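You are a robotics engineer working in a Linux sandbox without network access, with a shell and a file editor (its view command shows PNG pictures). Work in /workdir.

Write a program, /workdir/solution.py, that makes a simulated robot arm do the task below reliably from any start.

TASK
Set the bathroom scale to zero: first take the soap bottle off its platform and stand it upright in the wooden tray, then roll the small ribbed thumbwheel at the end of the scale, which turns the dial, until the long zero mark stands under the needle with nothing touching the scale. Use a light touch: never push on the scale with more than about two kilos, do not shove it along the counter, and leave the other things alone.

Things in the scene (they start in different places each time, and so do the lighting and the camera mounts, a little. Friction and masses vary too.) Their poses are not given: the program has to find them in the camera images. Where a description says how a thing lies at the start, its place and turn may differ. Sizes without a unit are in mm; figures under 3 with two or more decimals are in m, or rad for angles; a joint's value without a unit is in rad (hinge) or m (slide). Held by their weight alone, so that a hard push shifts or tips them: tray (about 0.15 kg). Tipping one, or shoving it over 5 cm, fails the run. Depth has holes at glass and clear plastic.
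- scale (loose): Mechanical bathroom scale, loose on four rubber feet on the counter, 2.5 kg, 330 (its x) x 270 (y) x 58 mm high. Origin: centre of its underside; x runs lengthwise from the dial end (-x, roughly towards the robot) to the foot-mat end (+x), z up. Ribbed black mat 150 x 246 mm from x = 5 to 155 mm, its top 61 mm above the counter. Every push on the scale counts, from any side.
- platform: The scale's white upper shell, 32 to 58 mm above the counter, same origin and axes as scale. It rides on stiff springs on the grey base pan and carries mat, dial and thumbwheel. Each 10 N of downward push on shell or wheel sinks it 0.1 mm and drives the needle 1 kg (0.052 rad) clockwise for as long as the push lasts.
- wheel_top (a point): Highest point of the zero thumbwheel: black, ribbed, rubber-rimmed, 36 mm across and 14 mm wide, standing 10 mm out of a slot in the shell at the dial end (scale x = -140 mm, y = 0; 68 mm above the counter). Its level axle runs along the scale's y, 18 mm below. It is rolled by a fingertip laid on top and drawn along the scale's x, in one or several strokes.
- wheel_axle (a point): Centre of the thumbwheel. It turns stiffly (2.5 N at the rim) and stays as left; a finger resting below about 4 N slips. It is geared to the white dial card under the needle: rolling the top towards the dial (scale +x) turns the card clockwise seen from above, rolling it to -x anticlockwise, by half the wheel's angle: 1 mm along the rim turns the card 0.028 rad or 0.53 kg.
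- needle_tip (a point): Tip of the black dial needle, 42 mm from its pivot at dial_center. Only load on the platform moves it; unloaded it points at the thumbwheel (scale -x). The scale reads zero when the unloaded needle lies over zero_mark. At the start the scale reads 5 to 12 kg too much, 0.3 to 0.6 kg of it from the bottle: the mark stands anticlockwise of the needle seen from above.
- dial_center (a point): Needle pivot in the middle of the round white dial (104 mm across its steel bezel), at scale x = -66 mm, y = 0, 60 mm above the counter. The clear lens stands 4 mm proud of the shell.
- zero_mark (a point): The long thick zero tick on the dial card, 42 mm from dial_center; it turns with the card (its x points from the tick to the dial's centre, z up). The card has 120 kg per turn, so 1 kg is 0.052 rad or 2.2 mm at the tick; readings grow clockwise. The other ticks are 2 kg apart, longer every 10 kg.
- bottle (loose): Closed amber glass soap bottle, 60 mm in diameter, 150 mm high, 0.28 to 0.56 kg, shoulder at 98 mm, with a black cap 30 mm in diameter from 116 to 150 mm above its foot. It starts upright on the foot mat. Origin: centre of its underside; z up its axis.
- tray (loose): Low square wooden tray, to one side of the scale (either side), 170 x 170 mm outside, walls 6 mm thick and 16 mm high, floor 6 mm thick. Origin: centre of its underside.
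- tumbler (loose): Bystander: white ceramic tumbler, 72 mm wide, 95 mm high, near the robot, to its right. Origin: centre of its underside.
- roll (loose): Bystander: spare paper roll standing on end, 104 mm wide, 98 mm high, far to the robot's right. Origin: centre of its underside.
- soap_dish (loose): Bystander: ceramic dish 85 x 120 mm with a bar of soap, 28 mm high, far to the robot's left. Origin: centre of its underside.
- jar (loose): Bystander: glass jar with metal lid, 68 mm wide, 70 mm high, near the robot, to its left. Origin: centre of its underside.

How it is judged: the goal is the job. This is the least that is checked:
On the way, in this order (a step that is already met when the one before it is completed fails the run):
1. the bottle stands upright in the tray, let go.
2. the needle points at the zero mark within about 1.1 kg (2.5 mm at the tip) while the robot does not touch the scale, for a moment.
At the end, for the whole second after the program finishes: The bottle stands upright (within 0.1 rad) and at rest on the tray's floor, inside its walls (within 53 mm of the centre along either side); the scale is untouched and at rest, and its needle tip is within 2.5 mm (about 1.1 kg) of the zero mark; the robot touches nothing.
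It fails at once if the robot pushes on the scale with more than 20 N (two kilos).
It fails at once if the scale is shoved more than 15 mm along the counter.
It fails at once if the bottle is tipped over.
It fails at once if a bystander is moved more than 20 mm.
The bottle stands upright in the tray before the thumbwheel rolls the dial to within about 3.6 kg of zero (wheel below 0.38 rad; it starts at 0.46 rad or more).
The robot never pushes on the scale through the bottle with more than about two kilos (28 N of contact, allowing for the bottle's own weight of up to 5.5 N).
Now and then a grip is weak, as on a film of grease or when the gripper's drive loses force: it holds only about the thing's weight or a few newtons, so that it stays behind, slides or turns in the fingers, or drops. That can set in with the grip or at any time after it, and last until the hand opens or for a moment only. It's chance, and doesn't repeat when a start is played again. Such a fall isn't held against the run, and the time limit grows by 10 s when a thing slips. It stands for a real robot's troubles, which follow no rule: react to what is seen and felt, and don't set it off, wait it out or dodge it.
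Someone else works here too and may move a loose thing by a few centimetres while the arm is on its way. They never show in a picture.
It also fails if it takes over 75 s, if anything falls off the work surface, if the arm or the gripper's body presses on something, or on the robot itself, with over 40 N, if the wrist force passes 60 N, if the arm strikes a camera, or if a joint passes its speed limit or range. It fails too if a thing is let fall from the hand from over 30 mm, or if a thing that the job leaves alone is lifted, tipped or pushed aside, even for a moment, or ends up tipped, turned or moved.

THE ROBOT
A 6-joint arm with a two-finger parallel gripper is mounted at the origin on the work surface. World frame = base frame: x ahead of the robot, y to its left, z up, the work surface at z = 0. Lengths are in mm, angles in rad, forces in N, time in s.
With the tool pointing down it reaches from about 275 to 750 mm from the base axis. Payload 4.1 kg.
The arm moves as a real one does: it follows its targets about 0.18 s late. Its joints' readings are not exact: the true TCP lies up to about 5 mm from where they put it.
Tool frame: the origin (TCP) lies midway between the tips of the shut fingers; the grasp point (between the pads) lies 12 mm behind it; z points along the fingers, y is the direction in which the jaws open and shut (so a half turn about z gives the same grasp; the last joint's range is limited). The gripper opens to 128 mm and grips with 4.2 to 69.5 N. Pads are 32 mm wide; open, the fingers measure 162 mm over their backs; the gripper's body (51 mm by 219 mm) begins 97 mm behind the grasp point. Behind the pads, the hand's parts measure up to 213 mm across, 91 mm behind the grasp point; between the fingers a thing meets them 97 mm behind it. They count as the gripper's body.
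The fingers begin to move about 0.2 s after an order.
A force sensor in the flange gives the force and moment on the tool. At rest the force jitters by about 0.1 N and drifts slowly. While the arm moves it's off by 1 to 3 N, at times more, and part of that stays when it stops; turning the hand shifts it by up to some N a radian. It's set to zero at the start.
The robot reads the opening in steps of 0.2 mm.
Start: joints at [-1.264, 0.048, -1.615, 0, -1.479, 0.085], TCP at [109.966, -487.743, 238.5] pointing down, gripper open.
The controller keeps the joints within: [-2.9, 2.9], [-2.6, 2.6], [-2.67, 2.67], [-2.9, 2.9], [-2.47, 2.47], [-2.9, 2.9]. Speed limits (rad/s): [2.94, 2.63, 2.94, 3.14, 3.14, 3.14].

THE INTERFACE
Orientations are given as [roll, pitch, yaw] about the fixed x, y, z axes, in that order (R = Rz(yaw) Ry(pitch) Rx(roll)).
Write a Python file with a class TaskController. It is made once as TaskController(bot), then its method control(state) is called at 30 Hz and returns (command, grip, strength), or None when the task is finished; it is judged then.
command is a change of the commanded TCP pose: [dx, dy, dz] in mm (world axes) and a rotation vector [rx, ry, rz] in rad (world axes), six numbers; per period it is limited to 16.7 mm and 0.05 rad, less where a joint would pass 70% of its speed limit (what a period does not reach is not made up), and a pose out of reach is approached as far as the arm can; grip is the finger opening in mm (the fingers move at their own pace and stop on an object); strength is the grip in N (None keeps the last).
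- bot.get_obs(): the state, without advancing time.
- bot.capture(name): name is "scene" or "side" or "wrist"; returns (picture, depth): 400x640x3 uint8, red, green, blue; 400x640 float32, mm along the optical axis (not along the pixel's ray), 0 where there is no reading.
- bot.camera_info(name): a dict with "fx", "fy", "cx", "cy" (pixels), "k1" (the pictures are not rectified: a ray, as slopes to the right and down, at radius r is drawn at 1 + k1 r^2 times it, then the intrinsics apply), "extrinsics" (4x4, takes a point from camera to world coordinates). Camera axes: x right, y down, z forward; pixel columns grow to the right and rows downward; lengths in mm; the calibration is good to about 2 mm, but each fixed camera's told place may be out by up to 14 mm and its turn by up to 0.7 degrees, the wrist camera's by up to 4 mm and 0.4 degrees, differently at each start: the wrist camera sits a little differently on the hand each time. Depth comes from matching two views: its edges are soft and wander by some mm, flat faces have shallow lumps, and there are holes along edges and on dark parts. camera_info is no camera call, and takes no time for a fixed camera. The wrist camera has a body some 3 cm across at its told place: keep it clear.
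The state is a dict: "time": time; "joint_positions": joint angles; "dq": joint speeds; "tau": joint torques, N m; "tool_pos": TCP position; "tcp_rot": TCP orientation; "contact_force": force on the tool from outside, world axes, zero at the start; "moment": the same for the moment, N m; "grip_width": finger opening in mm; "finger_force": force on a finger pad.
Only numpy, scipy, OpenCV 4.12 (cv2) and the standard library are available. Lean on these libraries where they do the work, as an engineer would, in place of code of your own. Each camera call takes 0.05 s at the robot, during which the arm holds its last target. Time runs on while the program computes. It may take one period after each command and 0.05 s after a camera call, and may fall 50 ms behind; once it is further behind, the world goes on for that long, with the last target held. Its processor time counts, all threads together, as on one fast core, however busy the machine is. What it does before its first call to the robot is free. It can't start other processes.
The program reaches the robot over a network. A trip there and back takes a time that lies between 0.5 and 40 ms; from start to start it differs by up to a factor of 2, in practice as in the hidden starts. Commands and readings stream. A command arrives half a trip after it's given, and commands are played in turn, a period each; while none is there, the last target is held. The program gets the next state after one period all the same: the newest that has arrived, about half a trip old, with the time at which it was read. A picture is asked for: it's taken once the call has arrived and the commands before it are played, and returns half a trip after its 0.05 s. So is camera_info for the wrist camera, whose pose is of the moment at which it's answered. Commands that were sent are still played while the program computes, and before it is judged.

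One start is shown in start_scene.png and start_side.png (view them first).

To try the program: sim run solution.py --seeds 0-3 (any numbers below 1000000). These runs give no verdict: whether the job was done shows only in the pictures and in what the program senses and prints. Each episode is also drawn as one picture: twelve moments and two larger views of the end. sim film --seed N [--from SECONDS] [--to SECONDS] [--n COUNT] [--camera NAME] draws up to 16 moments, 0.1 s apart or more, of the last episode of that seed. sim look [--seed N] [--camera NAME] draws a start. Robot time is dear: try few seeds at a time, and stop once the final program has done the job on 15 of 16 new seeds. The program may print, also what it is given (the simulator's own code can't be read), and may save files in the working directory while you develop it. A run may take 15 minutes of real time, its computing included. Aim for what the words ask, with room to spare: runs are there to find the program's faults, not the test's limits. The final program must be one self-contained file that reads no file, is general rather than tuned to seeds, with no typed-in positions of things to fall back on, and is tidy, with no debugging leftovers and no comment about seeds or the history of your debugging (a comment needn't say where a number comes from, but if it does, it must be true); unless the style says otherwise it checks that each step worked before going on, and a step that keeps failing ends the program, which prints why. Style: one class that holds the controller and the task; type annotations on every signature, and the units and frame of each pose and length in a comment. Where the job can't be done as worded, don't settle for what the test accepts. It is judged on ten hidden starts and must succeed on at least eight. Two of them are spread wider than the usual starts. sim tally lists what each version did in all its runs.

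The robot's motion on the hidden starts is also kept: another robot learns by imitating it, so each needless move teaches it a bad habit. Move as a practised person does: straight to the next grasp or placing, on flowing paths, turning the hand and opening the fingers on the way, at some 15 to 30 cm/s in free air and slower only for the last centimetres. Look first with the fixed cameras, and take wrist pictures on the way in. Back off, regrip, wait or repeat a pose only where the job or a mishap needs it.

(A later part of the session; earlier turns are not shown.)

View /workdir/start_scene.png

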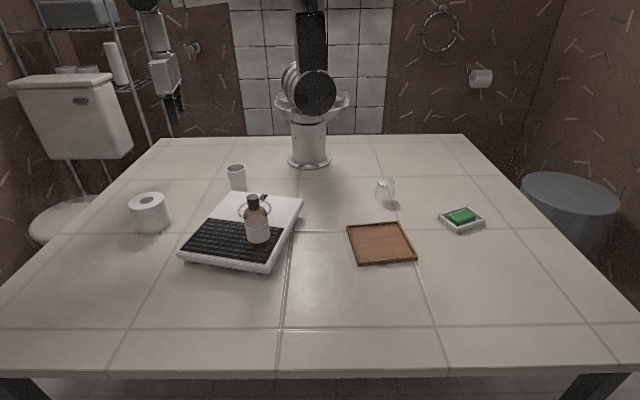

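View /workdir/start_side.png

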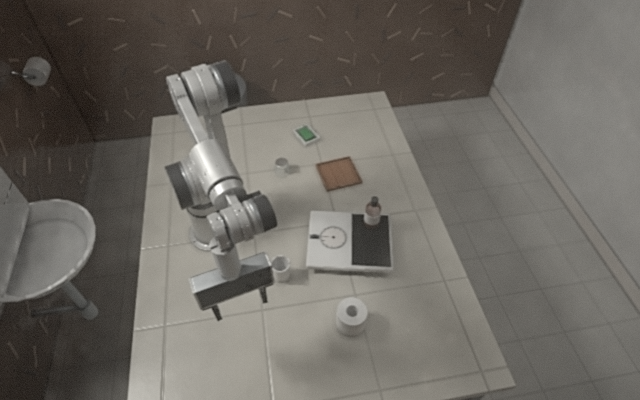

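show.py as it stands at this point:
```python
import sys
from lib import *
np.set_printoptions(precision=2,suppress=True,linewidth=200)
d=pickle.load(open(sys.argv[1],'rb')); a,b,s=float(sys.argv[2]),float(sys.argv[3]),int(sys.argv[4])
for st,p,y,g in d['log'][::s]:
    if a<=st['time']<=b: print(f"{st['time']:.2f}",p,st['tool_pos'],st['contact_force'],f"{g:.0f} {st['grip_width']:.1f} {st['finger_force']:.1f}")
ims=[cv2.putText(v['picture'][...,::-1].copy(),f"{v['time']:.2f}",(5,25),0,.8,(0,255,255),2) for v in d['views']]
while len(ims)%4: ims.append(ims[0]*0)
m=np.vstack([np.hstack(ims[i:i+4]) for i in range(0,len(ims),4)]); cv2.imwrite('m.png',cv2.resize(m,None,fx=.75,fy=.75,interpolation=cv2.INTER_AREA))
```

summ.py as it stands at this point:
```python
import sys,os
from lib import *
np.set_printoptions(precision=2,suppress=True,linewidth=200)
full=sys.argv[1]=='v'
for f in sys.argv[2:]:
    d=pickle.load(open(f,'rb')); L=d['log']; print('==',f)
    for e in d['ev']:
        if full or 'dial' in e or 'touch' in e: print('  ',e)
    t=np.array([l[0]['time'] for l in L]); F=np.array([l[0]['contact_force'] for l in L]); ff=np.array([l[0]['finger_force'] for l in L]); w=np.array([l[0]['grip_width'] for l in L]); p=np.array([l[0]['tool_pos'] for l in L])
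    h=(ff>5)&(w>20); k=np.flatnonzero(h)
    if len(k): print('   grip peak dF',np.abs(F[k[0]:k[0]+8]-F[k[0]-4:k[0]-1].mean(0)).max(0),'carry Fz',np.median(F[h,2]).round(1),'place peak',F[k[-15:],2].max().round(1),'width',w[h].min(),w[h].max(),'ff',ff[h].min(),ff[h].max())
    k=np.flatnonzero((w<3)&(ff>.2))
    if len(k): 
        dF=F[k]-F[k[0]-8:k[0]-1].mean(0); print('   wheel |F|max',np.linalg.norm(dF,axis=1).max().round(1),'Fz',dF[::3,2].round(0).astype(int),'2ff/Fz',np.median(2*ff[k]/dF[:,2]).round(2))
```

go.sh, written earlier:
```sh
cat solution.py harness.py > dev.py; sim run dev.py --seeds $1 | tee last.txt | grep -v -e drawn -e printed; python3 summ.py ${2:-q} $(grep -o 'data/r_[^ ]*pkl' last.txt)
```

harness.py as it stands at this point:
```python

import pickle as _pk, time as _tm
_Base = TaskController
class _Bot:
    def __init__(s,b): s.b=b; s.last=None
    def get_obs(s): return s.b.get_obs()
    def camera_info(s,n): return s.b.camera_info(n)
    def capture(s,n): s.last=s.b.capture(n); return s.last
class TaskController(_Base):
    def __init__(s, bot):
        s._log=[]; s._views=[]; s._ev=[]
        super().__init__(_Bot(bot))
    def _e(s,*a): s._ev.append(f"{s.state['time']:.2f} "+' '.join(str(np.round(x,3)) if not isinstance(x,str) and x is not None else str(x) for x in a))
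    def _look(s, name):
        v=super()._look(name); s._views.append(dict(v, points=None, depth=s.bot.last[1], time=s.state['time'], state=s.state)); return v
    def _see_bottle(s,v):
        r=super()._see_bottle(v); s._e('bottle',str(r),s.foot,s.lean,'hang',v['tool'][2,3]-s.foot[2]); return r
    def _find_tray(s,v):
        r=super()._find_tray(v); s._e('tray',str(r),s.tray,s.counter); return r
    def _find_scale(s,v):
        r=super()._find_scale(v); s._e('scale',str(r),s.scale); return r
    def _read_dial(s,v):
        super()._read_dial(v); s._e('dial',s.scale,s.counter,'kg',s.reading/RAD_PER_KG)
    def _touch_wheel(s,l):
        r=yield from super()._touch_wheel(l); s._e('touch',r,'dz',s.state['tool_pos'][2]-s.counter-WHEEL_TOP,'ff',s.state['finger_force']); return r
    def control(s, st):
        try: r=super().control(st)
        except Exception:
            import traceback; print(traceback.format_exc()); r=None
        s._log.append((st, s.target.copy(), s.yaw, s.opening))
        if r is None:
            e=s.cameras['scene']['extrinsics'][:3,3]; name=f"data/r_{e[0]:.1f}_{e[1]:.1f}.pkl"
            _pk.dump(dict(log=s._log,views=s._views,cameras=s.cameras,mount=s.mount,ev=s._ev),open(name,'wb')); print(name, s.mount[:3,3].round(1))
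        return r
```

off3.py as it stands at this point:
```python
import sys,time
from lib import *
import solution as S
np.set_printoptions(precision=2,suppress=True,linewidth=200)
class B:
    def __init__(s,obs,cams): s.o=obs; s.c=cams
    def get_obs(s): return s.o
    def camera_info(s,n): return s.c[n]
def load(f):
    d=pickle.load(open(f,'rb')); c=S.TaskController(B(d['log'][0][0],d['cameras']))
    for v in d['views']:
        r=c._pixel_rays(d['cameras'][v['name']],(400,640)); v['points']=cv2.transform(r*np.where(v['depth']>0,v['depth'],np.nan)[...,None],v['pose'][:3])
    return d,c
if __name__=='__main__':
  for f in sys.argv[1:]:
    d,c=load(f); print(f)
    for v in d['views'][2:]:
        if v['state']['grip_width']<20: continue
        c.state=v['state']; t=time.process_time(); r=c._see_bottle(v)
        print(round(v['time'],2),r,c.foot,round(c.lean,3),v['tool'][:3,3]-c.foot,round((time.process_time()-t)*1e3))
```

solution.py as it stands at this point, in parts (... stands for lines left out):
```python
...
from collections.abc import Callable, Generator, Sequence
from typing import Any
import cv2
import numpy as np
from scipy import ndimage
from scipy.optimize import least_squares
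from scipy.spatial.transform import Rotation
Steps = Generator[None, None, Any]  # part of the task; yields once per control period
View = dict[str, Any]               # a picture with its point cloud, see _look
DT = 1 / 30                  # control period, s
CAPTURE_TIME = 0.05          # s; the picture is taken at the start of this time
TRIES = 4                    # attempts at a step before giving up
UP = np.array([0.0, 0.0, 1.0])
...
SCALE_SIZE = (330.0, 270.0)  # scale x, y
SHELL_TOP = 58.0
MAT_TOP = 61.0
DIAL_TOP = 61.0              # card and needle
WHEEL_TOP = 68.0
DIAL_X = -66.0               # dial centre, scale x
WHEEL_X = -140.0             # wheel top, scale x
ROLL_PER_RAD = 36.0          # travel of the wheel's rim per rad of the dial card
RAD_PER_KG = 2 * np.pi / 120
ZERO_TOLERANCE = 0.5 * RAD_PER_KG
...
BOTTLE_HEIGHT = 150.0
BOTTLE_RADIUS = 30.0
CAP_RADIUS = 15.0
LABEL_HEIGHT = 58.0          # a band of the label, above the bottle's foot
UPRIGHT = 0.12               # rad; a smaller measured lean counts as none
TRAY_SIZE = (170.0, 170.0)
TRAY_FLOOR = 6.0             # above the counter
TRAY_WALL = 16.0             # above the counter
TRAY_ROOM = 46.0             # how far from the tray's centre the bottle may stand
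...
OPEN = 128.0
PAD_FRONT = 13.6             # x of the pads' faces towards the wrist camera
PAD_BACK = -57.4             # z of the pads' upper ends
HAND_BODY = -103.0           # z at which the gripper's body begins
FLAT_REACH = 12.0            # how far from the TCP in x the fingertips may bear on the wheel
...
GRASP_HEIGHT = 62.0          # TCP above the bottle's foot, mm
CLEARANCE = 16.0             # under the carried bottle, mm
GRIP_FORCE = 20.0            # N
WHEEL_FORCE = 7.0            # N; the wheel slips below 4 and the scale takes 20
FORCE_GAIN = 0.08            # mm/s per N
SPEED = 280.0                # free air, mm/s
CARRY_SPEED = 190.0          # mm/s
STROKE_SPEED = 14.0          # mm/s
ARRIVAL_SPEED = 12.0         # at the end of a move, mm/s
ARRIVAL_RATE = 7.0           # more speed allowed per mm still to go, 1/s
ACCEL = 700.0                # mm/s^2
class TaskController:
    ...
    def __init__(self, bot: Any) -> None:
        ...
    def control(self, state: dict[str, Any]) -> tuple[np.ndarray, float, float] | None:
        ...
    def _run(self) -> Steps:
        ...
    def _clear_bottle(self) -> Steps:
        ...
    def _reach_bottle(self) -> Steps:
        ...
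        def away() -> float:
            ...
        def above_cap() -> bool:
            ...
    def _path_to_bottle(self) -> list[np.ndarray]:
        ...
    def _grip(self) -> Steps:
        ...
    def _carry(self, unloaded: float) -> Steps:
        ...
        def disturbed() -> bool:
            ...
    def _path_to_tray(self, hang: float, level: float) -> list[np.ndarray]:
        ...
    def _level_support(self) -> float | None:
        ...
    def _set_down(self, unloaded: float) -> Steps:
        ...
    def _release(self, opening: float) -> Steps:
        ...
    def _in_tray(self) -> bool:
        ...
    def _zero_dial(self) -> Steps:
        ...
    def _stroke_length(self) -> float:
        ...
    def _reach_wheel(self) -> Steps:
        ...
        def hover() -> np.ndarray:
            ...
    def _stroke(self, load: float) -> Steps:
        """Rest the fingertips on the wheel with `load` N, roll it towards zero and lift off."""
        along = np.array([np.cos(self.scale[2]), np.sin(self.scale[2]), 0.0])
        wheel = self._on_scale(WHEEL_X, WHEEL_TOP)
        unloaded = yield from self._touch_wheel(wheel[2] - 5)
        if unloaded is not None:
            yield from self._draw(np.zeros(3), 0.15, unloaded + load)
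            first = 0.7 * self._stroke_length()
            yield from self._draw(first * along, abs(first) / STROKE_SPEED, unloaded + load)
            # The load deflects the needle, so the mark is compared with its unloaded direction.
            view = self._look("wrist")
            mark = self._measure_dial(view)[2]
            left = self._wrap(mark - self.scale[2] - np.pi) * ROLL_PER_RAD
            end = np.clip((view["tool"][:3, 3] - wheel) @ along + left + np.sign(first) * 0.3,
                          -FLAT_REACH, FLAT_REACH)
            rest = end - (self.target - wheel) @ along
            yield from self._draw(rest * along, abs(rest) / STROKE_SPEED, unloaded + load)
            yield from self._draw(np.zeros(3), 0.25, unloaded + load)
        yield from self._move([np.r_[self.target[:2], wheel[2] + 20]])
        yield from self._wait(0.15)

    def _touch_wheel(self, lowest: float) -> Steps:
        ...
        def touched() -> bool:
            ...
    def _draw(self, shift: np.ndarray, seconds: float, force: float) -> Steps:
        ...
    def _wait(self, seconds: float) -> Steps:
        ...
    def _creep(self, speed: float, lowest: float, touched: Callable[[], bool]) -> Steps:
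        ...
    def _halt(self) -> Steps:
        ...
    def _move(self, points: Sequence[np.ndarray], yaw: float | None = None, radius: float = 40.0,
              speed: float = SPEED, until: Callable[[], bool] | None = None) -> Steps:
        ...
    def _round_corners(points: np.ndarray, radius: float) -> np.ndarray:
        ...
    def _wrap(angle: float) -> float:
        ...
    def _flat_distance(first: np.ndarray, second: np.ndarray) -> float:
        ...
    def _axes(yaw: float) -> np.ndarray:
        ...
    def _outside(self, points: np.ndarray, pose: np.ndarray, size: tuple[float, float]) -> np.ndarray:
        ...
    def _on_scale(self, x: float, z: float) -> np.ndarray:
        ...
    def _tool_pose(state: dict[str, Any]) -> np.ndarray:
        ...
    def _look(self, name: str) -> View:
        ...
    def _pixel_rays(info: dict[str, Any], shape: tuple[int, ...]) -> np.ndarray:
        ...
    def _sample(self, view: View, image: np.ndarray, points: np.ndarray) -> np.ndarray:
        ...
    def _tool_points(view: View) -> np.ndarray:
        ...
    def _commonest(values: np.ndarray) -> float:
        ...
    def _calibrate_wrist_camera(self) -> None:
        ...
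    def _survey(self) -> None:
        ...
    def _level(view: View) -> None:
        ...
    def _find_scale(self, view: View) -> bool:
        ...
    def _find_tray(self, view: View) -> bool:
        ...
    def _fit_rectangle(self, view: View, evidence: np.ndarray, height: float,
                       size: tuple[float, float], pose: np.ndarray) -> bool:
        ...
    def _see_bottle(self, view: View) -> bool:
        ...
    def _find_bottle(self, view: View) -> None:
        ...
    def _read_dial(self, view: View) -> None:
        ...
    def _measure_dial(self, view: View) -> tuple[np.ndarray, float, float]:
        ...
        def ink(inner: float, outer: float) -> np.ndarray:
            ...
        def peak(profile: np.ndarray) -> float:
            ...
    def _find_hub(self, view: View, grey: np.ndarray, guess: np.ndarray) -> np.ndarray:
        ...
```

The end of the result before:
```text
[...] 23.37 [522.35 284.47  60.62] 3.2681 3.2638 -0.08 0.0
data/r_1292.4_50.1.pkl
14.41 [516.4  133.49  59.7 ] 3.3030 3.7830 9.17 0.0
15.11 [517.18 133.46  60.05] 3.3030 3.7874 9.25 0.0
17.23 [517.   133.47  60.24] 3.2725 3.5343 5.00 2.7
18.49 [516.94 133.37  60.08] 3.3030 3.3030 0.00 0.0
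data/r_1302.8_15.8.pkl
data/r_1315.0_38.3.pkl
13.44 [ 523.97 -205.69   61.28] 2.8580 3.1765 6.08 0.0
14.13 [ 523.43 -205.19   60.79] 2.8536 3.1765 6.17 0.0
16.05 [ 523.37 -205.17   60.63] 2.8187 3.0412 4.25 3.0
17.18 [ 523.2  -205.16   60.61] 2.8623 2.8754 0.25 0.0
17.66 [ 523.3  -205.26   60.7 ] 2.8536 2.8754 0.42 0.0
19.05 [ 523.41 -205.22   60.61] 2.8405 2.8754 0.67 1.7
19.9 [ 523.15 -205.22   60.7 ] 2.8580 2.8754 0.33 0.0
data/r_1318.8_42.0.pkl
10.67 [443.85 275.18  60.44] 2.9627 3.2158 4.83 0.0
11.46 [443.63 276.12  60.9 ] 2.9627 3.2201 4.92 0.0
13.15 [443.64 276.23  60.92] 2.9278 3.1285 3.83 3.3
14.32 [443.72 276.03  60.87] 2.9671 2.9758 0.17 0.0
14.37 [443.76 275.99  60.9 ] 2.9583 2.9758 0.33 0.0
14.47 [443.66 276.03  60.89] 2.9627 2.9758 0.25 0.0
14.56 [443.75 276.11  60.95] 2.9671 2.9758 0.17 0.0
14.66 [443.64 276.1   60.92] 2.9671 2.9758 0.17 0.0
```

```bash
cd /workdir; python3 show.py data/r_1318.8_42.0.pkl 7.2 8.5 1; sed -i 's/np.sign(first) \* 0.3/np.sign(first) * 0.55/' solution.py; sed -i 's/depth=s.bot.last\[1\]/depth=s.bot.last[1].astype(np.float16)/' harness.py;  sed -i "s/np.where(v\['depth'\]>0,v\['depth'\],np.nan)/np.where(v['depth']>0,v['depth'].astype(np.float32),np.nan)/" off3.py; bash go.sh 6-13
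```

```text
7.22 [503.06 -92.84  74.44] [509.64 -81.07  92.41] [-2.81 -5.18 -3.67] 0 59.3 20.0
7.26 [503.06 -92.84  72.91] [507.8  -84.75  89.57] [-2.66 -6.25 -3.86] 0 59.3 20.0
7.29 [503.06 -92.84  71.69] [506.23 -87.61  86.6 ] [-2.86 -5.38 -4.37] 0 59.3 20.0
7.33 [503.06 -92.84  70.73] [504.96 -89.66  83.61] [-3.05 -4.84 -3.65] 0 59.3 20.0
7.36 [503.06 -92.84  69.99] [503.96 -91.01  80.7 ] [-2.74 -4.11 -4.37] 0 59.3 20.0
7.39 [503.06 -92.84  69.41] [503.25 -91.7   77.98] [-1.83 -5.88 -5.63] 0 59.3 20.0
7.42 [503.06 -92.84  68.89] [502.84 -91.99  75.56] [-2.95 -4.78 -4.61] 0 59.3 20.0
7.46 [503.06 -92.84  68.8 ] [502.66 -92.07  73.53] [-2.38 -4.61 -5.06] 0 59.3 20.0
7.49 [503.06 -92.84  68.53] [502.59 -92.07  71.83] [-1.48 -3.29 -5.09] 0 59.3 20.0
7.58 [503.06 -92.84  68.27] [502.94 -92.1   69.22] [-2.37 -4.14 -4.95] 0 59.3 20.0
7.62 [503.06 -92.84  68.  ] [503.07 -92.11  68.84] [-2.74 -4.46 -5.26] 0 59.3 20.0
7.65 [503.06 -92.84  67.73] [503.25 -92.14  68.73] [-2.56 -3.66 -4.54] 0 59.3 20.0
7.68 [503.06 -92.84  67.47] [503.36 -92.14  68.61] [-3.   -3.78 -4.93] 0 59.3 20.0
7.72 [503.06 -92.84  67.2 ] [503.52 -92.18  68.59] [-2.8  -3.75 -4.9 ] 0 59.3 20.0
7.75 [503.06 -92.84  66.93] [503.6  -92.17  68.48] [-2.41 -3.59 -4.69] 0 59.3 20.0
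7.78 [503.06 -92.84  66.67] [503.65 -92.18  68.36] [-2.29 -4.18 -4.62] 0 59.3 20.0
7.82 [503.06 -92.84  66.4 ] [503.63 -92.19  68.19] [-2.8  -3.72 -5.01] 0 59.3 20.0
7.85 [503.06 -92.84  66.13] [503.59 -92.19  68.01] [-2.57 -3.96 -5.11] 0 59.3 20.0
7.88 [503.06 -92.84  65.87] [503.57 -92.22  67.82] [-2.11 -3.7  -4.48] 0 59.3 20.0
7.92 [503.06 -92.84  65.6 ] [503.57 -92.31  67.69] [-2.35 -3.8  -4.94] 0 59.3 20.0
7.95 [503.06 -92.84  65.33] [503.54 -92.37  67.49] [-2.73 -3.64 -4.8 ] 0 59.3 20.0
7.98 [503.06 -92.84  65.07] [503.54 -92.45  67.34] [-2.85 -3.67 -4.72] 0 59.3 20.0
8.02 [503.06 -92.84  64.8 ] [503.54 -92.54  67.13] [-2.41 -3.25 -4.55] 0 59.3 20.0
8.05 [503.06 -92.84  64.53] [503.52 -92.59  66.87] [-2.3  -3.67 -4.74] 0 59.3 20.0
8.08 [503.06 -92.84  64.27] [503.49 -92.64  66.58] [-2.46 -4.03 -4.48] 0 59.3 20.0
8.12 [503.06 -92.84  64.  ] [503.44 -92.7   66.25] [-2.53 -4.2  -4.71] 0 59.3 20.0
8.15 [503.06 -92.84  65.62] [503.49 -92.72  65.97] [-2.36 -4.26  4.83] 100 59.3 20.0
8.18 [503.06 -92.84  65.62] [503.6  -92.81  65.9 ] [-5.09 -3.76 18.04] 100 59.3 19.9
8.22 [503.06 -92.84  65.62] [503.63 -92.85  65.87] [-6.54 -3.06 19.08] 100 59.3 19.9
8.25 [503.06 -92.84  65.62] [503.72 -92.84  65.9 ] [-5.16 -2.61 13.67] 100 59.3 20.0
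8.28 [503.06 -92.84  65.62] [503.75 -92.88  65.92] [-4.65 -2.93 10.23] 100 59.3 20.0
8.32 [503.06 -92.84  65.62] [503.73 -92.87  65.9 ] [-4.22 -2.89 10.01] 100 59.3 20.0
8.35 [503.06 -92.84  65.62] [503.77 -92.83  65.94] [-4.32 -2.96  9.97] 100 59.3 20.0
8.38 [503.06 -92.84  65.62] [503.69 -92.86  65.83] [-3.38 -3.19 -0.8 ] 100 60.8 0.0
8.42 [503.06 -92.84  65.62] [503.72 -92.88  65.86] [-2.27 -3.23  0.64] 100 65.1 0.0
8.45 [503.06 -92.84  66.24] [503.67 -92.86  65.8 ] [-2.81 -3.5   0.03] 100 70.8 0.0
8.48 [503.06 -92.84  67.22] [503.68 -92.88  65.83] [-2.7  -3.57  0.2 ] 100 77.2 0.0
seed 6: ran (16.38 s, 0.14 s of it while the program computed)
  peaks (forces smoothed over 0.04 s; joint_speed as a share of its limit): {'wrist_N': 13.68, 'joint_speed': 0.22}
    Done: the bottle is in the tray and the scale reads +0.25 kg.
    data/r_1306.8_50.5.pkl [  73.3  -22.4 -189.6]
seed 7: ran (16.02 s, 0.14 s of it while the program computed)
  peaks (forces smoothed over 0.04 s; joint_speed as a share of its limit): {'wrist_N': 8.47, 'joint_speed': 0.27}
    Done: the bottle is in the tray and the scale reads -0.00 kg.
    data/r_1275.8_28.9.pkl [  73.6  -20.3 -192.5]
seed 8: ran (15.96 s, 0.17 s of it while the program computed)
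  peaks (forces smoothed over 0.04 s; joint_speed as a share of its limit): {'wrist_N': 10.92, 'joint_speed': 0.21}; upsets: ['tray was moved 16 mm at 6.4 s']
    Done: the bottle is in the tray and the scale reads +0.08 kg.
    data/r_1306.8_59.6.pkl [  74.3  -19.8 -191.7]
seed 9: ran (14.87 s, 0.13 s of it while the program computed)
  peaks (forces smoothed over 0.04 s; joint_speed as a share of its limit): {'wrist_N': 17.86, 'joint_speed': 0.3}; upsets: ['tray was moved 22 mm at 6.2 s']
    Done: the bottle is in the tray and the scale reads -0.00 kg.
    data/r_1269.1_40.2.pkl [  73.2  -22.9 -192.1]
seed 10: ran (15.93 s, 0.19 s of it while the program computed)
  peaks (forces smoothed over 0.04 s; joint_speed as a share of its limit): {'wrist_N': 14.01, 'joint_speed': 0.21}
    Done: the bottle is in the tray and the scale reads +0.00 kg.
    data/r_1313.5_36.3.pkl [  75.2  -18.6 -194.4]
seed 11: ran (16.32 s, 0.15 s of it while the program computed)
  peaks (forces smoothed over 0.04 s; joint_speed as a share of its limit): {'wrist_N': 15.32, 'joint_speed': 0.22}
    Done: the bottle is in the tray and the scale reads -0.08 kg.
    data/r_1283.3_32.9.pkl [  76.2  -22.3 -194. ]
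seed 12: ran (14.66 s, 0.15 s of it while the program computed)
  peaks (forces smoothed over 0.04 s; joint_speed as a share of its limit): {'wrist_N': 12.87, 'joint_speed': 0.24}
    Done: the bottle is in the tray and the scale reads +0.33 kg.
    data/r_1313.6_52.6.pkl [  71.9  -20.7 -189.8]
seed 13: ran (15.45 s, 0.16 s of it while the program computed)
  peaks (forces smoothed over 0.04 s; joint_speed as a share of its limit): {'wrist_N': 10.95, 'joint_speed': 0.26}; upsets: ['tray was moved 32 mm at 4.0 s']
    Done: the bottle is in the tray and the scale reads -0.17 kg.
    data/r_1271.5_54.2.pkl [  73.2  -23.1 -190.7]
8 run
== data/r_1306.8_50.5.pkl
   11.11 dial [ 5.42669e+02 -2.15671e+02  1.18000e-01] -0.861 kg 7.417
   11.93 dial [ 5.42857e+02 -2.12944e+02  1.18000e-01] -0.622 kg 7.417
   12.90 touch 0.31 dz -0.176 ff 0.465
   15.08 dial [ 5.42969e+02 -2.13490e+02  1.13000e-01] -0.491 kg 0.25
   grip peak dF [1.44 1.25 4.73] carry Fz -3.9 place peak 15.6 width 59.658 59.658 ff 19.997013732790947 20.02573326230049
   wheel |F|max 10.4 Fz [1 5 5 6 7 7 7 6 5 6 6 6 8 8 9 9 8] 2ff/Fz 1.04
== data/r_1275.8_28.9.pkl
   10.70 dial [488.088 180.434  -0.624] -1.317 kg 8.0
   11.53 dial [489.109 180.742  -0.624] -0.744 kg 8.0
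   12.47 touch 0.131 dz -0.068 ff 1.035
   14.72 dial [488.838 180.576  -0.624] -0.846 kg -0.0
   grip peak dF [1.07 0.84 5.28] carry Fz -3.7 place peak 10.3 width 59.291999999999994 59.291999999999994 ff 19.96220078319311 19.986432194709778
   wheel |F|max 8.5 Fz [2 6 6 6 7 7 6 7 5 5 5 6 5 6 7 7 7 3] 2ff/Fz 0.99
== data/r_1306.8_59.6.pkl
   10.64 dial [559.375 -74.064   0.611] 0.133 kg 7.5
   11.47 dial [559.451 -72.448   0.611] -0.765 kg 7.5
   12.47 touch 0.442 dz -0.085 ff 0.872
   14.66 dial [559.635 -72.922   0.607] -0.673 kg 0.083
   grip peak dF [1.48 0.91 6.1 ] carry Fz -4.2 place peak 11.8 width 59.109 59.109 ff 19.99720903375419 20.011411481536925
   wheel |F|max 9.9 Fz [2 6 6 6 6 5 6 5 5 6 6 7 7 8 9 9 8] 2ff/Fz 1.06
== data/r_1269.1_40.2.pkl
   10.01 dial [5.47047e+02 2.42457e+02 5.19000e-01] -1.645 kg 5.083
   10.83 dial [5.47629e+02 2.41249e+02 5.11000e-01] -0.736 kg 5.333
   11.70 touch 0.104 dz -0.016 ff 0.451
   13.57 dial [5.47719e+02 2.41158e+02 5.11000e-01] -0.767 kg -0.0
   grip peak dF [0.8  0.55 5.12] carry Fz -4.1 place peak 20.7 width 59.109 59.109 ff 19.96590862981975 19.997974215075374
   wheel |F|max 10.1 Fz [1 3 4 6 6 6 6 7 8 7 8 9 9 7] 2ff/Fz 1.02
== data/r_1313.5_36.3.pkl
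   10.41 dial [ 510.162 -264.039   -0.668] -0.14 kg 8.917
   11.23 dial [ 509.385 -263.801   -0.672] -0.286 kg 9.0
   12.20 touch 0.089 dz -0.437 ff 0.319
   14.58 dial [ 509.613 -263.631   -0.668] -0.318 kg 0.0
   grip peak dF [1.42 0.47 3.92] carry Fz -3.2 place peak 16.4 width 59.475 59.475 ff 19.99375842511654 20.004713460803032
   wheel |F|max 10.7 Fz [ 1  4  5  7  8  8  8  8  7  6  5  6  7  6  8  9  9 10  8] 2ff/Fz 0.98
== data/r_1283.3_32.9.pkl
   11.22 dial [ 5.42608e+02 -2.45946e+02 -3.97000e-01] 0.35 kg 5.833
   12.05 dial [ 5.43298e+02 -2.42079e+02 -3.88000e-01] -0.429 kg 5.667
   13.08 touch 0.135 dz -0.326 ff 0.32
   15.02 dial [ 5.43216e+02 -2.41870e+02 -3.84000e-01] -0.429 kg -0.083
   grip peak dF [1.39 2.75 4.76] carry Fz -3.8 place peak 18.3 width 59.109 59.475 ff 5.0688619539141655 20.035194866359234
   wheel |F|max 10.3 Fz [ 1  4  4  6  6  6  6  6  7  7  8  8 10  9  3] 2ff/Fz 0.99
== data/r_1313.6_52.6.pkl
   9.62 dial [ 6.23638e+02  6.98310e+01 -1.09000e-01] -0.374 kg 6.083
   10.45 dial [ 6.24019e+02  7.07310e+01 -1.05000e-01] -0.394 kg 6.0
   11.38 touch 0.245 dz -0.264 ff 0.375
   13.36 dial [ 6.23974e+02  7.06120e+01 -1.05000e-01] -0.285 kg 0.333
   grip peak dF [1.73 0.93 2.58] carry Fz -4.4 place peak 14.7 width 59.109 59.291999999999994 ff 14.683262373728212 20.001521694939584
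   wheel |F|max 9.6 Fz [1 5 5 6 8 8 7 5 6 6 6 8 8 9 7] 2ff/Fz 0.99
== data/r_1271.5_54.2.pkl
   10.33 dial [607.958 171.908  -0.633] -1.014 kg 5.5
   11.16 dial [608.804 170.841  -0.633] 0.084 kg 5.5
   12.19 touch 0.044 dz -0.602 ff 0.349
   14.15 dial [608.969 170.894  -0.628] 0.124 kg -0.167
   grip peak dF [1.79 2.52 7.92] carry Fz -2.9 place peak 12.2 width 59.109 59.291999999999994 ff 19.931965805590153 20.004070170689374
   wheel |F|max 8.2 Fz [1 4 4 5 5 6 5 6 6 6 7 6 7 7 3] 2ff/Fz 0.92
```

```bash
cd /workdir; tail -9 last.txt; cat > fault.py <<'E'

_Base2 = TaskController
class TaskController(_Base2):
    """Fault injection: lets the fingers go slack on the bottle, or spoils an estimate."""
    t0=None; over=False; g0=None; n=0
    def _see_bottle(s,v):
        r=super()._see_bottle(v); s.n+=1
        if CASE[0]=='moved' and s.n==CASE[1]: s.foot[:2]+=CASE[2]
        return r
    def control(s,st):
        slack=s.t0 is not None and not s.over
        if slack and st['grip_width']<63 and st['grip_width']>58: st=dict(st,finger_force=20.0,grip_width=s.w0)
        r=super().control(st)
        if r is None or CASE[0]!='slip': return r
        if s.g0 is None and st['finger_force']>10: s.g0=st['tool_pos'].copy(); s.w0=st['grip_width']
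        if s.t0 is None and s.g0 is not None:
            frac=np.linalg.norm((s.target-s.g0)[:2])/np.linalg.norm(s.tray[:2]-s.g0[:2])
            if frac>=CASE[1]: s.t0=st['time']; print('slack from',s.t0,st['tool_pos'])
        if s.t0 is not None and not s.over:
            if r[1]>0 or st['time']-s.t0>CASE[2]: s.over=True
            else: return r[0],s.w0+0.9,r[2]
        return r
E
cat > gof.sh <<'E'
(cat solution.py harness.py; echo "CASE=$2"; cat fault.py) > devf$1.py; sim run devf$1.py --seeds $1 > lastf$1.txt; grep -v printed lastf$1.txt; python3 summ.py v $(grep -o 'data/r_[^ ]*pkl' lastf$1.txt) | grep -v -e dial -e touch -e wheel
E
bash gof.sh 6 "('slip',0,9)"; bash gof.sh 7 "('slip',0.55,0.2)";  bash gof.sh 8 "('moved',2,(25,-25))"
```

```bash
cd /workdir; cp $(grep -o '/workdir/pics/film[^ ]*_13.png' last.txt) m2.png
```

View /workdir/m2.png

```text
seed 6 drawn, picture: /workdir/pics/film_19_6.png
seed 7 drawn, picture: /workdir/pics/film_19_7.png
seed 8 drawn, picture: /workdir/pics/film_19_8.png
seed 9 drawn, picture: /workdir/pics/film_19_9.png
seed 10 drawn, picture: /workdir/pics/film_19_10.png
seed 11 drawn, picture: /workdir/pics/film_19_11.png
seed 12 drawn, picture: /workdir/pics/film_19_12.png
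seed 13 drawn, picture: /workdir/pics/film_19_13.png
8 run
seed 6: ran (18.95 s, 0.14 s of it while the program computed)
  peaks (forces smoothed over 0.04 s; joint_speed as a share of its limit): {'wrist_N': 46.13, 'joint_speed': 0.22}
    slack from 4.1083 [ 619.30523903 -226.49803721  121.90163835]
    The grip on the bottle changed; stopping to look.
    The bottle is not standing in the tray yet; taking it again.
    Done: the bottle is in the tray and the scale reads +0.25 kg.
    data/r_1306.8_50.5.pkl [  73.3  -22.4 -189.6]
seed 6 drawn, picture: /workdir/pics/film_20_6.png
1 run
== data/r_1306.8_50.5.pkl
   0.17 scale True [ 5.56366e+02 -2.13053e+02  1.25000e-01]
   0.17 tray True [ 4.82497e+02  2.89875e+02 -5.00000e-02] 0.0
   2.25 bottle True [ 620.015 -225.644   59.054] 0.007 hang 193.757
   2.74 bottle True [ 619.156 -226.348   59.73 ] 0.0 hang 191.082
   2.74 scale True [ 5.38691e+02 -2.12754e+02  1.25000e-01]
   3.51 bottle True [ 620.318 -226.285   59.996] 0.022 hang 66.438
   4.57 bottle True [ 617.6   -217.182   63.901] 0.05 hang 69.224
   5.06 bottle True [ 618.019 -203.789   61.214] 0.151 hang 77.45
   5.38 bottle True [ 615.952 -202.622   62.042] 0.127 hang 76.729
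   5.38 tray False [ 4.82497e+02  2.89875e+02 -5.00000e-02] 0.0
   5.88 bottle True [ 613.521 -195.841   60.152] 0.027 hang 67.1
   6.24 bottle True [ 613.339 -195.426   59.966] 0.03 hang 62.672
   7.30 bottle True [ 611.778 -185.987   71.678] 0.027 hang 62.139
   9.36 bottle True [512.738 177.89   48.388] 0.027 hang 62.095
   9.36 tray True [ 4.82497e+02  2.89875e+02 -5.00000e-02] -1.282
   10.25 bottle True [481.743 288.087   8.714] 0.032 hang 62.162
   11.64 bottle True [482.757 289.677   5.194] 0.016 hang 110.352
   11.64 tray True [ 4.84869e+02  2.87253e+02 -5.00000e-02] -0.817
   grip peak dF [1.44 1.25 4.71] carry Fz -3.8 place peak 15.1 width 59.475 61.305 ff 19.99761812388897 21.610020375810564
seed 7: ran (19.76 s, 0.14 s of it while the program computed)
  peaks (forces smoothed over 0.04 s; joint_speed as a share of its limit): {'wrist_N': 9.33, 'joint_speed': 0.27}
    slack from 5.8667 [588.14755016 -34.9732411  131.38686145]
    The grip on the bottle changed; stopping to look.
    The bottle is not standing in the tray yet; taking it again.
    Done: the bottle is in the tray and the scale reads -0.17 kg.
    data/r_1275.8_28.9.pkl [  73.6  -20.3 -192.5]
seed 7 drawn, picture: /workdir/pics/film_21_7.png
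1 run
== data/r_1275.8_28.9.pkl
   0.17 scale True [489.902 186.662  -0.625]
   0.17 tray True [ 6.55790e+02 -2.02953e+02  1.00000e-01] 0.0
   2.82 bottle True [532.636 101.118  58.064] 0.006 hang 195.774
   3.28 bottle True [534.006 101.485  58.033] 0.007 hang 193.822
   3.28 scale True [484.384 187.56   -0.625]
   4.08 bottle True [533.958 100.192  60.214] 0.022 hang 65.012
   5.10 bottle True [535.849  93.786  69.83 ] 0.034 hang 60.144
   6.62 bottle True [622.121 -85.537   2.877] 0.0 hang 123.635
   7.28 bottle True [619.583 -86.726  -1.098] 0.013 hang 123.93
   7.28 tray True [ 6.56788e+02 -2.12903e+02  1.00000e-01] -1.98
   8.07 bottle True [618.624 -86.724  -1.975] 0.009 hang 193.607
   8.07 scale False [484.384 187.56   -0.625]
   8.87 bottle True [ 6.19407e+02 -8.72010e+01 -5.82000e-01] 0.026 hang 73.568
   9.90 bottle True [617.594 -89.52   12.459] 0.027 hang 70.949
   10.06 bottle True [ 628.391 -106.65    30.803] 0.014 hang 70.808
   10.06 tray True [ 6.5455e+02 -2.1564e+02  1.0000e-01] -2.021
   10.96 bottle True [ 652.47  -215.051    6.98 ] 0.029 hang 70.943
   12.22 bottle True [ 655.239 -215.745    5.254] 0.019 hang 111.114
   12.22 tray True [ 6.59525e+02 -2.15141e+02  1.00000e-01] -1.931
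   grip peak dF [1.07 0.84 5.28] carry Fz -3.7 place peak 12.4 width 22.875 59.475 ff 16.25269652494353 20.009732767939568
seed 8: ran (16.66 s, 0.14 s of it while the program computed)
  peaks (forces smoothed over 0.04 s; joint_speed as a share of its limit): {'wrist_N': 13.78, 'joint_speed': 0.21}; upsets: ['tray was moved 16 mm at 7.0 s']
    Done: the bottle is in the tray and the scale reads +0.17 kg.
    data/r_1306.8_59.6.pkl [  74.3  -19.8 -191.7]
seed 8 drawn, picture: /workdir/pics/film_22_8.png
1 run
== data/r_1306.8_59.6.pkl
   0.17 scale True [583.443 -71.022   0.6  ]
   0.17 tray True [ 4.99601e+02  3.01532e+02 -5.00000e-02] 0.0
   2.65 bottle True [647.947 -77.633  58.694] 0.0 hang 194.955
   3.12 bottle True [648.118 -77.3    58.708] 0.0 hang 192.939
   3.12 scale True [554.34  -72.758   0.6  ]
   3.44 bottle True [648.274 -79.033  59.96 ] 0.02 hang 166.509
   3.44 scale True [554.34  -72.758   0.6  ]
   3.67 bottle True [647.668 -77.965  59.893] 0.016 hang 163.749
   3.67 scale True [554.34  -72.758   0.6  ]
   4.57 bottle True [648.471 -77.14   59.857] 0.021 hang 67.391
   5.63 bottle True [644.386 -66.967  71.508] 0.024 hang 62.139
   7.19 bottle True [542.393 194.959  63.124] 0.026 hang 62.12
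   7.19 tray True [ 4.85245e+02  3.14766e+02 -5.00000e-02] -2.245
   8.18 bottle True [485.061 313.323   7.506] 0.029 hang 62.223
   9.48 bottle True [486.236 314.735   7.227] 0.018 hang 110.583
   9.48 tray True [ 4.87617e+02  3.12144e+02 -5.00000e-02] 1.143
   grip peak dF [1.38 0.77 5.9 ] carry Fz -4.2 place peak 15.9 width 59.109 59.109 ff 19.998071249574423 20.009543392807245
```

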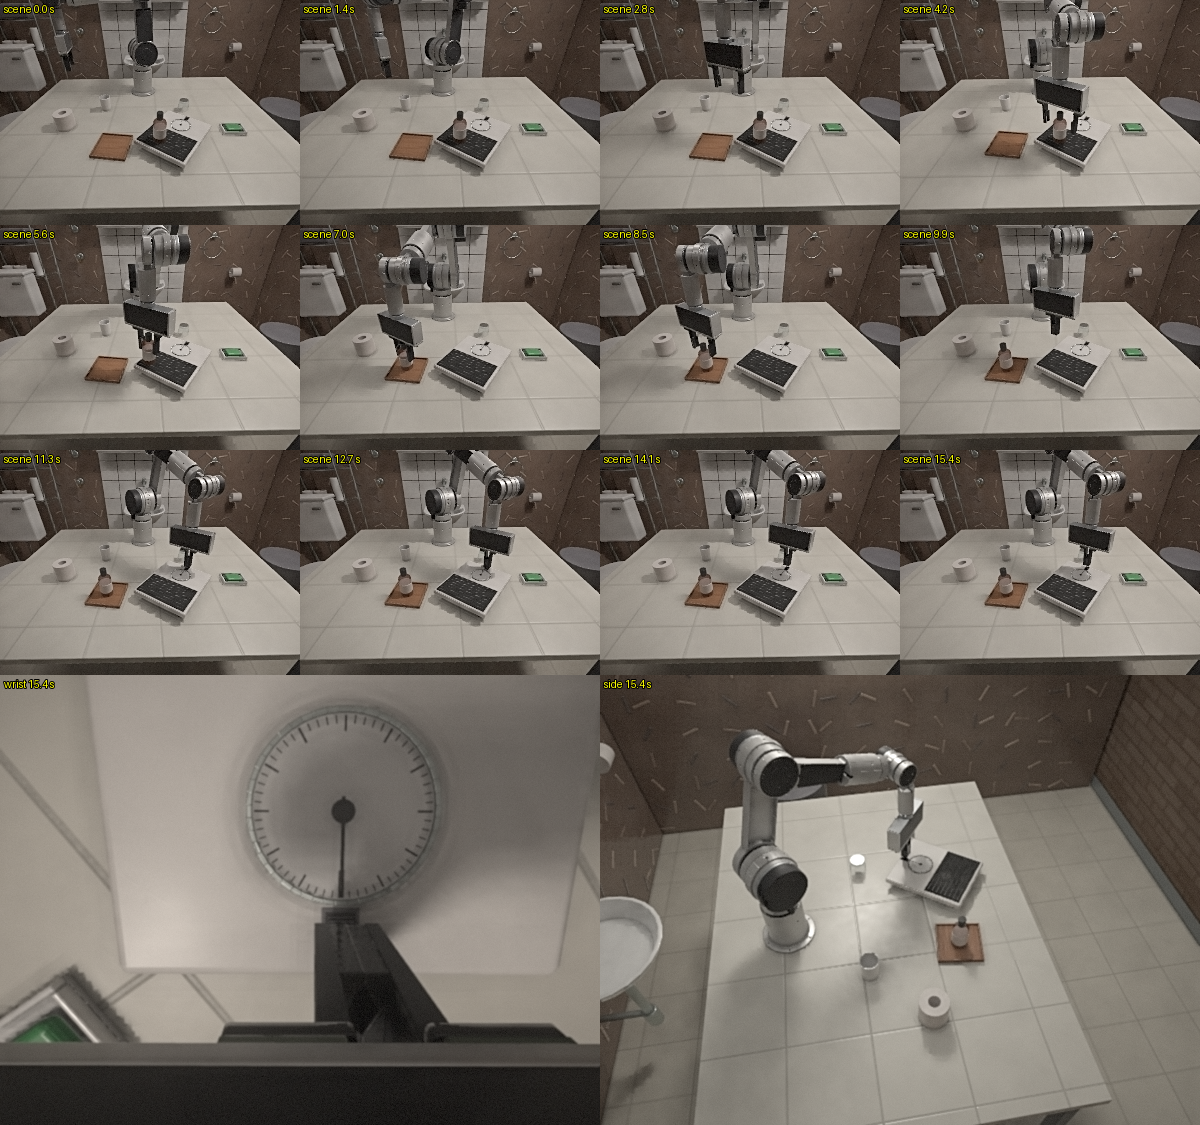

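```bash
cd /workdir; python3 show.py data/r_1306.8_50.5.pkl 4.0 6.0 1;  python3 show.py data/r_1275.8_28.9.pkl 5.8 7.4 1
```

```text
4.01 [ 619.16 -226.35  121.73] [ 619.39 -226.43  122.13] [-7.94 -2.23 -0.42] 0 75.4 0.0
4.04 [ 619.16 -226.35  121.73] [ 619.33 -226.41  122.  ] [-7.66 -2.49 -0.42] 0 68.3 0.0
4.08 [ 619.16 -226.35  121.73] [ 619.3  -226.38  121.94] [-7.96 -2.57  0.28] 0 61.3 0.0
4.11 [ 619.16 -226.35  122.35] [ 619.31 -226.5   121.9 ] [-7.78 -3.53  1.92] 0 59.7 20.0
4.14 [ 619.16 -226.35  123.33] [ 619.31 -226.5   121.92] [-7.94 -2.66  1.4 ] 0 59.7 20.0
4.17 [ 619.16 -226.35  125.25] [ 619.3  -226.51  121.89] [-8.15 -2.31  1.38] 0 59.7 20.0
4.21 [ 619.1  -226.12  127.94] [ 619.3  -226.53  121.9 ] [-8.24 -2.6   1.58] 0 59.7 20.0
4.24 [ 618.74 -224.78  131.13] [ 619.32 -226.48  121.9 ] [-7.64 -2.58  1.19] 0 59.7 20.0
4.28 [ 617.97 -221.88  133.95] [ 619.24 -226.51  121.92] [-6.4  -3.19 -0.37] 0 59.7 20.0
4.31 [ 616.83 -217.58  135.95] [ 618.89 -226.37  122.07] [-7.54 -2.21 -4.93] 0 59.7 20.0
4.34 [ 615.42 -212.23  137.15] [ 618.07 -226.14  122.62] [-7.39 -2.23 -5.  ] 0 59.7 20.0
4.38 [ 613.82 -206.18  137.67] [ 617.32 -225.81  123.73] [-7.72 -2.29 -1.34] 0 59.7 20.0
4.41 [ 612.2  -200.06  137.73] [ 616.98 -225.09  125.48] [-8.03 -3.8  -1.96] 0 59.7 20.0
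4.44 [ 610.58 -193.93  137.73] [ 617.04 -223.72  127.72] [-8.38 -4.13 -2.75] 0 59.7 20.0
4.47 [ 608.95 -187.81  137.73] [ 617.17 -221.32  130.19] [-7.43 -5.43 -5.33] 0 59.7 20.0
4.51 [ 611.52 -196.42  137.11] [ 617.07 -217.81  132.62] [-7.15 -5.55 -1.4 ] 0 59.7 20.0
4.60 [ 614.08 -205.02  136.49] [ 613.8  -203.72  137.36] [-8.14 -3.86 -2.83] 0 59.7 20.0
4.63 [ 615.42 -209.52  136.16] [ 612.06 -198.3   138.49] [-6.77 -8.8   6.31] 0 59.7 20.0
4.67 [ 615.42 -209.52  136.16] [ 610.45 -194.05  139.31] [-7.66  0.15 -2.14] 0 59.7 20.0
4.70 [ 615.42 -209.52  136.16] [ 609.47 -192.02  140.11] [-8.72  0.03  0.62] 0 59.7 20.0
4.73 [ 615.42 -209.52  136.16] [ 609.64 -192.73  140.81] [-9.71  0.08 -0.51] 0 59.7 20.0
4.77 [ 615.42 -209.52  136.16] [ 610.99 -195.49  141.37] [-8.62 -2.32  1.24] 0 59.7 20.0
4.80 [ 615.42 -209.52  136.16] [ 612.87 -199.05  141.52] [-8.27  0.63  4.25] 0 59.7 20.0
4.83 [ 615.42 -209.52  136.16] [ 614.96 -202.57  141.14] [-8.83  5.17 11.  ] 0 59.7 20.0
4.87 [ 615.42 -209.52  136.16] [ 616.68 -205.3   140.34] [-10.91   9.34  27.79] 0 59.7 20.0
4.90 [ 615.42 -209.52  136.16] [ 617.75 -206.94  139.56] [-12.65  14.2   42.15] 0 59.7 20.0
4.93 [ 615.42 -209.52  136.16] [ 618.46 -207.74  138.97] [-12.59  14.08  43.65] 0 59.7 20.0
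4.97 [ 615.42 -209.52  136.16] [ 618.94 -208.14  138.66] [-12.64  14.39  44.56] 0 59.7 20.0
5.00 [ 615.42 -209.52  138.46] [ 619.08 -208.33  138.64] [-12.8   14.23  43.59] 128 59.7 20.0
5.09 [ 615.42 -209.52  138.46] [ 618.72 -208.3   138.88] [-12.43  10.78  33.26] 128 61.3 21.6
5.12 [ 615.42 -209.52  138.46] [ 618.48 -208.23  138.91] [-11.48   9.57  31.59] 128 61.1 21.5
5.16 [ 615.42 -209.52  138.46] [ 618.39 -208.2   138.95] [-11.57   9.03  29.26] 128 61.1 21.3
5.19 [ 615.42 -209.52  138.46] [ 618.3  -208.2   139.06] [-11.01   8.36  25.16] 128 61.1 21.1
5.22 [ 615.42 -209.52  138.46] [ 618.16 -208.2   139.17] [-11.21   7.33  23.22] 128 61.1 21.0
5.26 [ 615.42 -209.52  138.46] [ 617.94 -208.23  139.18] [-10.56   7.12  22.57] 128 61.1 21.0
5.29 [ 615.42 -209.52  138.46] [ 617.75 -208.44  138.98] [-7.3  -1.24  1.54] 128 62.8 0.6
5.33 [ 615.45 -209.11  138.03] [ 617.48 -209.24  138.84] [-7.76 -2.8   0.49] 128 67.0 0.0
5.42 [ 615.51 -208.43  137.31] [ 616.56 -210.08  137.96] [-8.59 -1.81 -1.07] 128 84.2 0.4
5.45 [ 615.61 -207.11  135.91] [ 616.31 -210.11  137.75] [-7.55 -2.52  0.65] 128 91.1 0.0
5.48 [ 615.73 -205.45  133.83] [ 615.96 -210.05  137.42] [-7.56 -2.67  0.65] 128 98.1 0.0
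5.52 [ 615.84 -204.14  131.68] [ 615.78 -210.04  137.18] [-7.81 -2.39  1.07] 128 105.0 0.0
5.55 [ 615.9  -203.34  129.85] [ 615.64 -209.98  136.79] [-8.03 -2.92  1.28] 128 112.0 0.0
5.58 [ 615.93 -202.91  128.34] [ 615.68 -209.72  136.28] [-7.35 -3.46  0.99] 128 119.1 0.0
5.62 [ 615.95 -202.7   127.1 ] [ 615.88 -209.13  135.59] [-7.17 -2.45  1.51] 128 123.5 0.0
5.65 [ 615.95 -202.63  126.11] [ 616.01 -208.2   134.51] [-7.38 -2.56  0.83] 128 125.7 0.0
5.68 [ 615.95 -202.62  125.34] [ 616.05 -207.04  133.16] [-7.73 -2.72  1.27] 128 127.0 0.0
5.72 [ 615.95 -202.62  124.72] [ 615.9  -205.84  131.64] [-7.76 -2.19  1.07] 128 127.6 0.0
5.75 [ 615.95 -202.62  124.21] [ 615.65 -204.72  130.06] [-8.79 -1.93  0.37] 128 127.7 0.0
5.78 [ 615.95 -202.62  124.04] [ 615.42 -203.79  128.64] [-9.11 -2.46  0.27] 128 127.9 0.0
5.82 [ 615.76 -202.08  123.97] [ 615.24 -203.18  127.47] [-8.86 -2.55  0.2 ] 128 127.9 0.0
5.91 [ 615.42 -201.15  123.84] [ 615.34 -202.52  125.37] [-7.66 -2.54  0.07] 128 127.9 0.0
5.94 [ 614.9  -199.68  123.63] [ 615.48 -202.5   124.99] [-7.99 -2.52  0.15] 128 127.9 0.0
5.97 [ 614.45 -198.42  123.46] [ 615.67 -202.57  124.75] [-7.82 -2.3   0.01] 128 127.9 0.0
5.80 [597.96 -58.4  127.2 ] [583.5  -23.29 133.02] [-3.21  1.72 -3.94] 0 59.3 20.0
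5.83 [600.26 -64.13 125.79] [585.81 -29.15 132.22] [-3.41  0.88 -3.38] 0 59.3 20.0
5.87 [602.55 -69.87 124.39] [588.15 -34.97 131.39] [-2.23  1.9  -2.93] 0 59.3 20.0
5.90 [604.85 -75.6  122.99] [590.43 -40.76 130.39] [-2.56  1.73 -3.45] 0 59.3 20.0
5.93 [607.14 -81.34 121.58] [592.69 -46.51 129.3 ] [-3.42  0.43 -5.54] 0 59.3 20.0
5.97 [609.43 -87.07 120.18] [594.91 -52.21 128.12] [-2.58  1.1  -4.36] 0 59.3 20.0
6.00 [611.73 -92.8  118.78] [597.09 -57.84 126.82] [-1.93  1.54 -4.14] 0 59.3 20.0
6.03 [614.02 -98.54 117.37] [599.29 -63.49 125.5 ] [-2.16  1.52 -3.74] 0 59.3 20.0
6.07 [ 616.31 -104.27  115.97] [601.52 -69.15 124.17] [-2.62  2.53 -4.69] 0 59.3 20.0
6.10 [612.88 -96.17 117.84] [603.81 -74.76 122.78] [-2.81  0.82 -3.19] 0 59.8 2.9
6.13 [609.44 -88.06 119.71] [606.26 -80.42 121.49] [-2.51  1.85  0.3 ] 0 60.0 0.0
6.17 [606.01 -79.95 121.58] [608.69 -86.07 120.19] [-1.56  1.73 -0.22] 0 60.0 0.1
6.20 [603.81 -74.76 122.78] [610.96 -91.09 118.98] [-1.16  0.4   0.47] 0 60.2 0.0
6.23 [603.81 -74.76 122.78] [612.51 -94.25 117.81] [-1.54 -0.97  0.34] 0 60.2 0.0
6.27 [603.81 -74.76 122.78] [612.92 -94.68 116.93] [ 1.21 -0.52  6.11] 0 60.2 3.5
6.30 [603.81 -74.76 122.78] [611.91 -92.62 116.49] [-1.49 -1.53 -0.16] 0 58.7 0.0
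6.33 [603.81 -74.76 122.78] [609.73 -88.75 116.64] [-1.25  0.59  0.08] 0 54.4 0.0
6.37 [603.81 -74.76 122.78] [607.11 -84.36 117.3 ] [-1.77  2.69 -1.04] 0 48.7 0.7
6.40 [603.81 -74.76 122.78] [604.77 -80.31 118.63] [-1.8   2.67 -0.68] 0 42.3 0.0
6.43 [603.81 -74.76 122.78] [603.14 -77.06 120.36] [-2.29  2.99  0.07] 0 35.5 0.2
6.47 [603.81 -74.76 122.78] [602.38 -74.85 122.34] [-3.17  2.16 -0.02] 0 28.5 0.3
6.50 [603.81 -74.76 122.78] [602.35 -73.52 124.18] [-2.72  2.18 -3.21] 0 24.9 17.0
6.53 [603.81 -74.76 122.78] [602.92 -72.85 125.69] [-2.58  2.87 -3.09] 0 23.8 17.2
6.57 [603.81 -74.76 122.78] [603.57 -72.76 126.5 ] [-2.22  2.57 -3.09] 0 23.2 16.8
6.66 [603.81 -74.76 122.78] [604.79 -73.18 126.05] [-0.49  1.69 -2.78] 0 23.1 16.4
6.69 [603.81 -74.76 122.78] [604.82 -73.4  125.16] [-1.21  1.92 -3.77] 0 23.1 16.4
6.72 [603.81 -74.76 122.51] [604.61 -73.63 124.17] [-1.74  1.67 -4.2 ] 0 23.1 16.5
6.76 [603.81 -74.76 122.9 ] [604.26 -73.93 123.25] [-5.28  2.88 10.32] 128 23.1 17.7
6.79 [603.81 -74.76 122.9 ] [604.12 -74.07 122.67] [-3.59  2.23  5.03] 128 23.1 16.9
6.83 [603.81 -74.76 122.9 ] [603.98 -74.26 122.33] [-1.99  1.34  0.33] 128 23.1 16.3
6.86 [603.81 -74.76 122.9 ] [603.96 -74.38 122.22] [-2.28  2.48  4.83] 128 23.1 16.6
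6.89 [603.81 -74.76 122.9 ] [603.94 -74.51 122.26] [-2.24  2.16  3.57] 128 23.1 16.6
6.92 [603.81 -74.76 122.9 ] [603.99 -74.55 122.32] [-2.19  1.83  2.21] 128 23.1 16.5
6.96 [603.81 -74.76 122.9 ] [603.94 -74.61 122.33] [-1.9   1.38  0.04] 128 22.9 16.3
6.99 [603.81 -74.76 122.9 ] [603.93 -74.62 122.36] [-1.91  1.2   0.01] 128 24.5 0.1
7.03 [603.81 -74.76 122.9 ] [603.99 -74.66 122.5 ] [-1.61  1.56  0.37] 128 28.7 0.0
7.06 [603.81 -74.76 122.9 ] [603.96 -74.71 122.53] [-1.88  1.5   0.52] 128 34.6 0.0
7.09 [603.81 -74.76 122.9 ] [603.96 -74.71 122.63] [-1.72  1.63 -0.21] 128 41.0 0.0
7.12 [603.81 -74.76 122.9 ] [603.96 -74.73 122.69] [-1.66  1.36  0.29] 128 47.6 0.0
7.16 [603.81 -74.76 122.9 ] [603.94 -74.71 122.77] [-1.89  1.69  0.16] 128 54.5 0.0
7.19 [603.81 -74.76 122.9 ] [603.95 -74.7  122.82] [-1.6   1.42  0.55] 128 61.5 0.0
7.22 [603.81 -74.76 123.52] [603.9  -74.69 122.83] [-1.88  1.57  0.33] 128 68.6 0.0
7.32 [603.81 -74.76 124.5 ] [603.83 -74.7  122.89] [-1.58  1.7   0.28] 128 88.0 0.0
7.35 [603.81 -74.76 126.42] [603.83 -74.7  122.87] [-1.79  1.77  0.09] 128 95.0 0.0
7.38 [603.81 -74.76 129.13] [603.87 -74.7  122.94] [-1.66  2.02  0.24] 128 102.1 0.0
```

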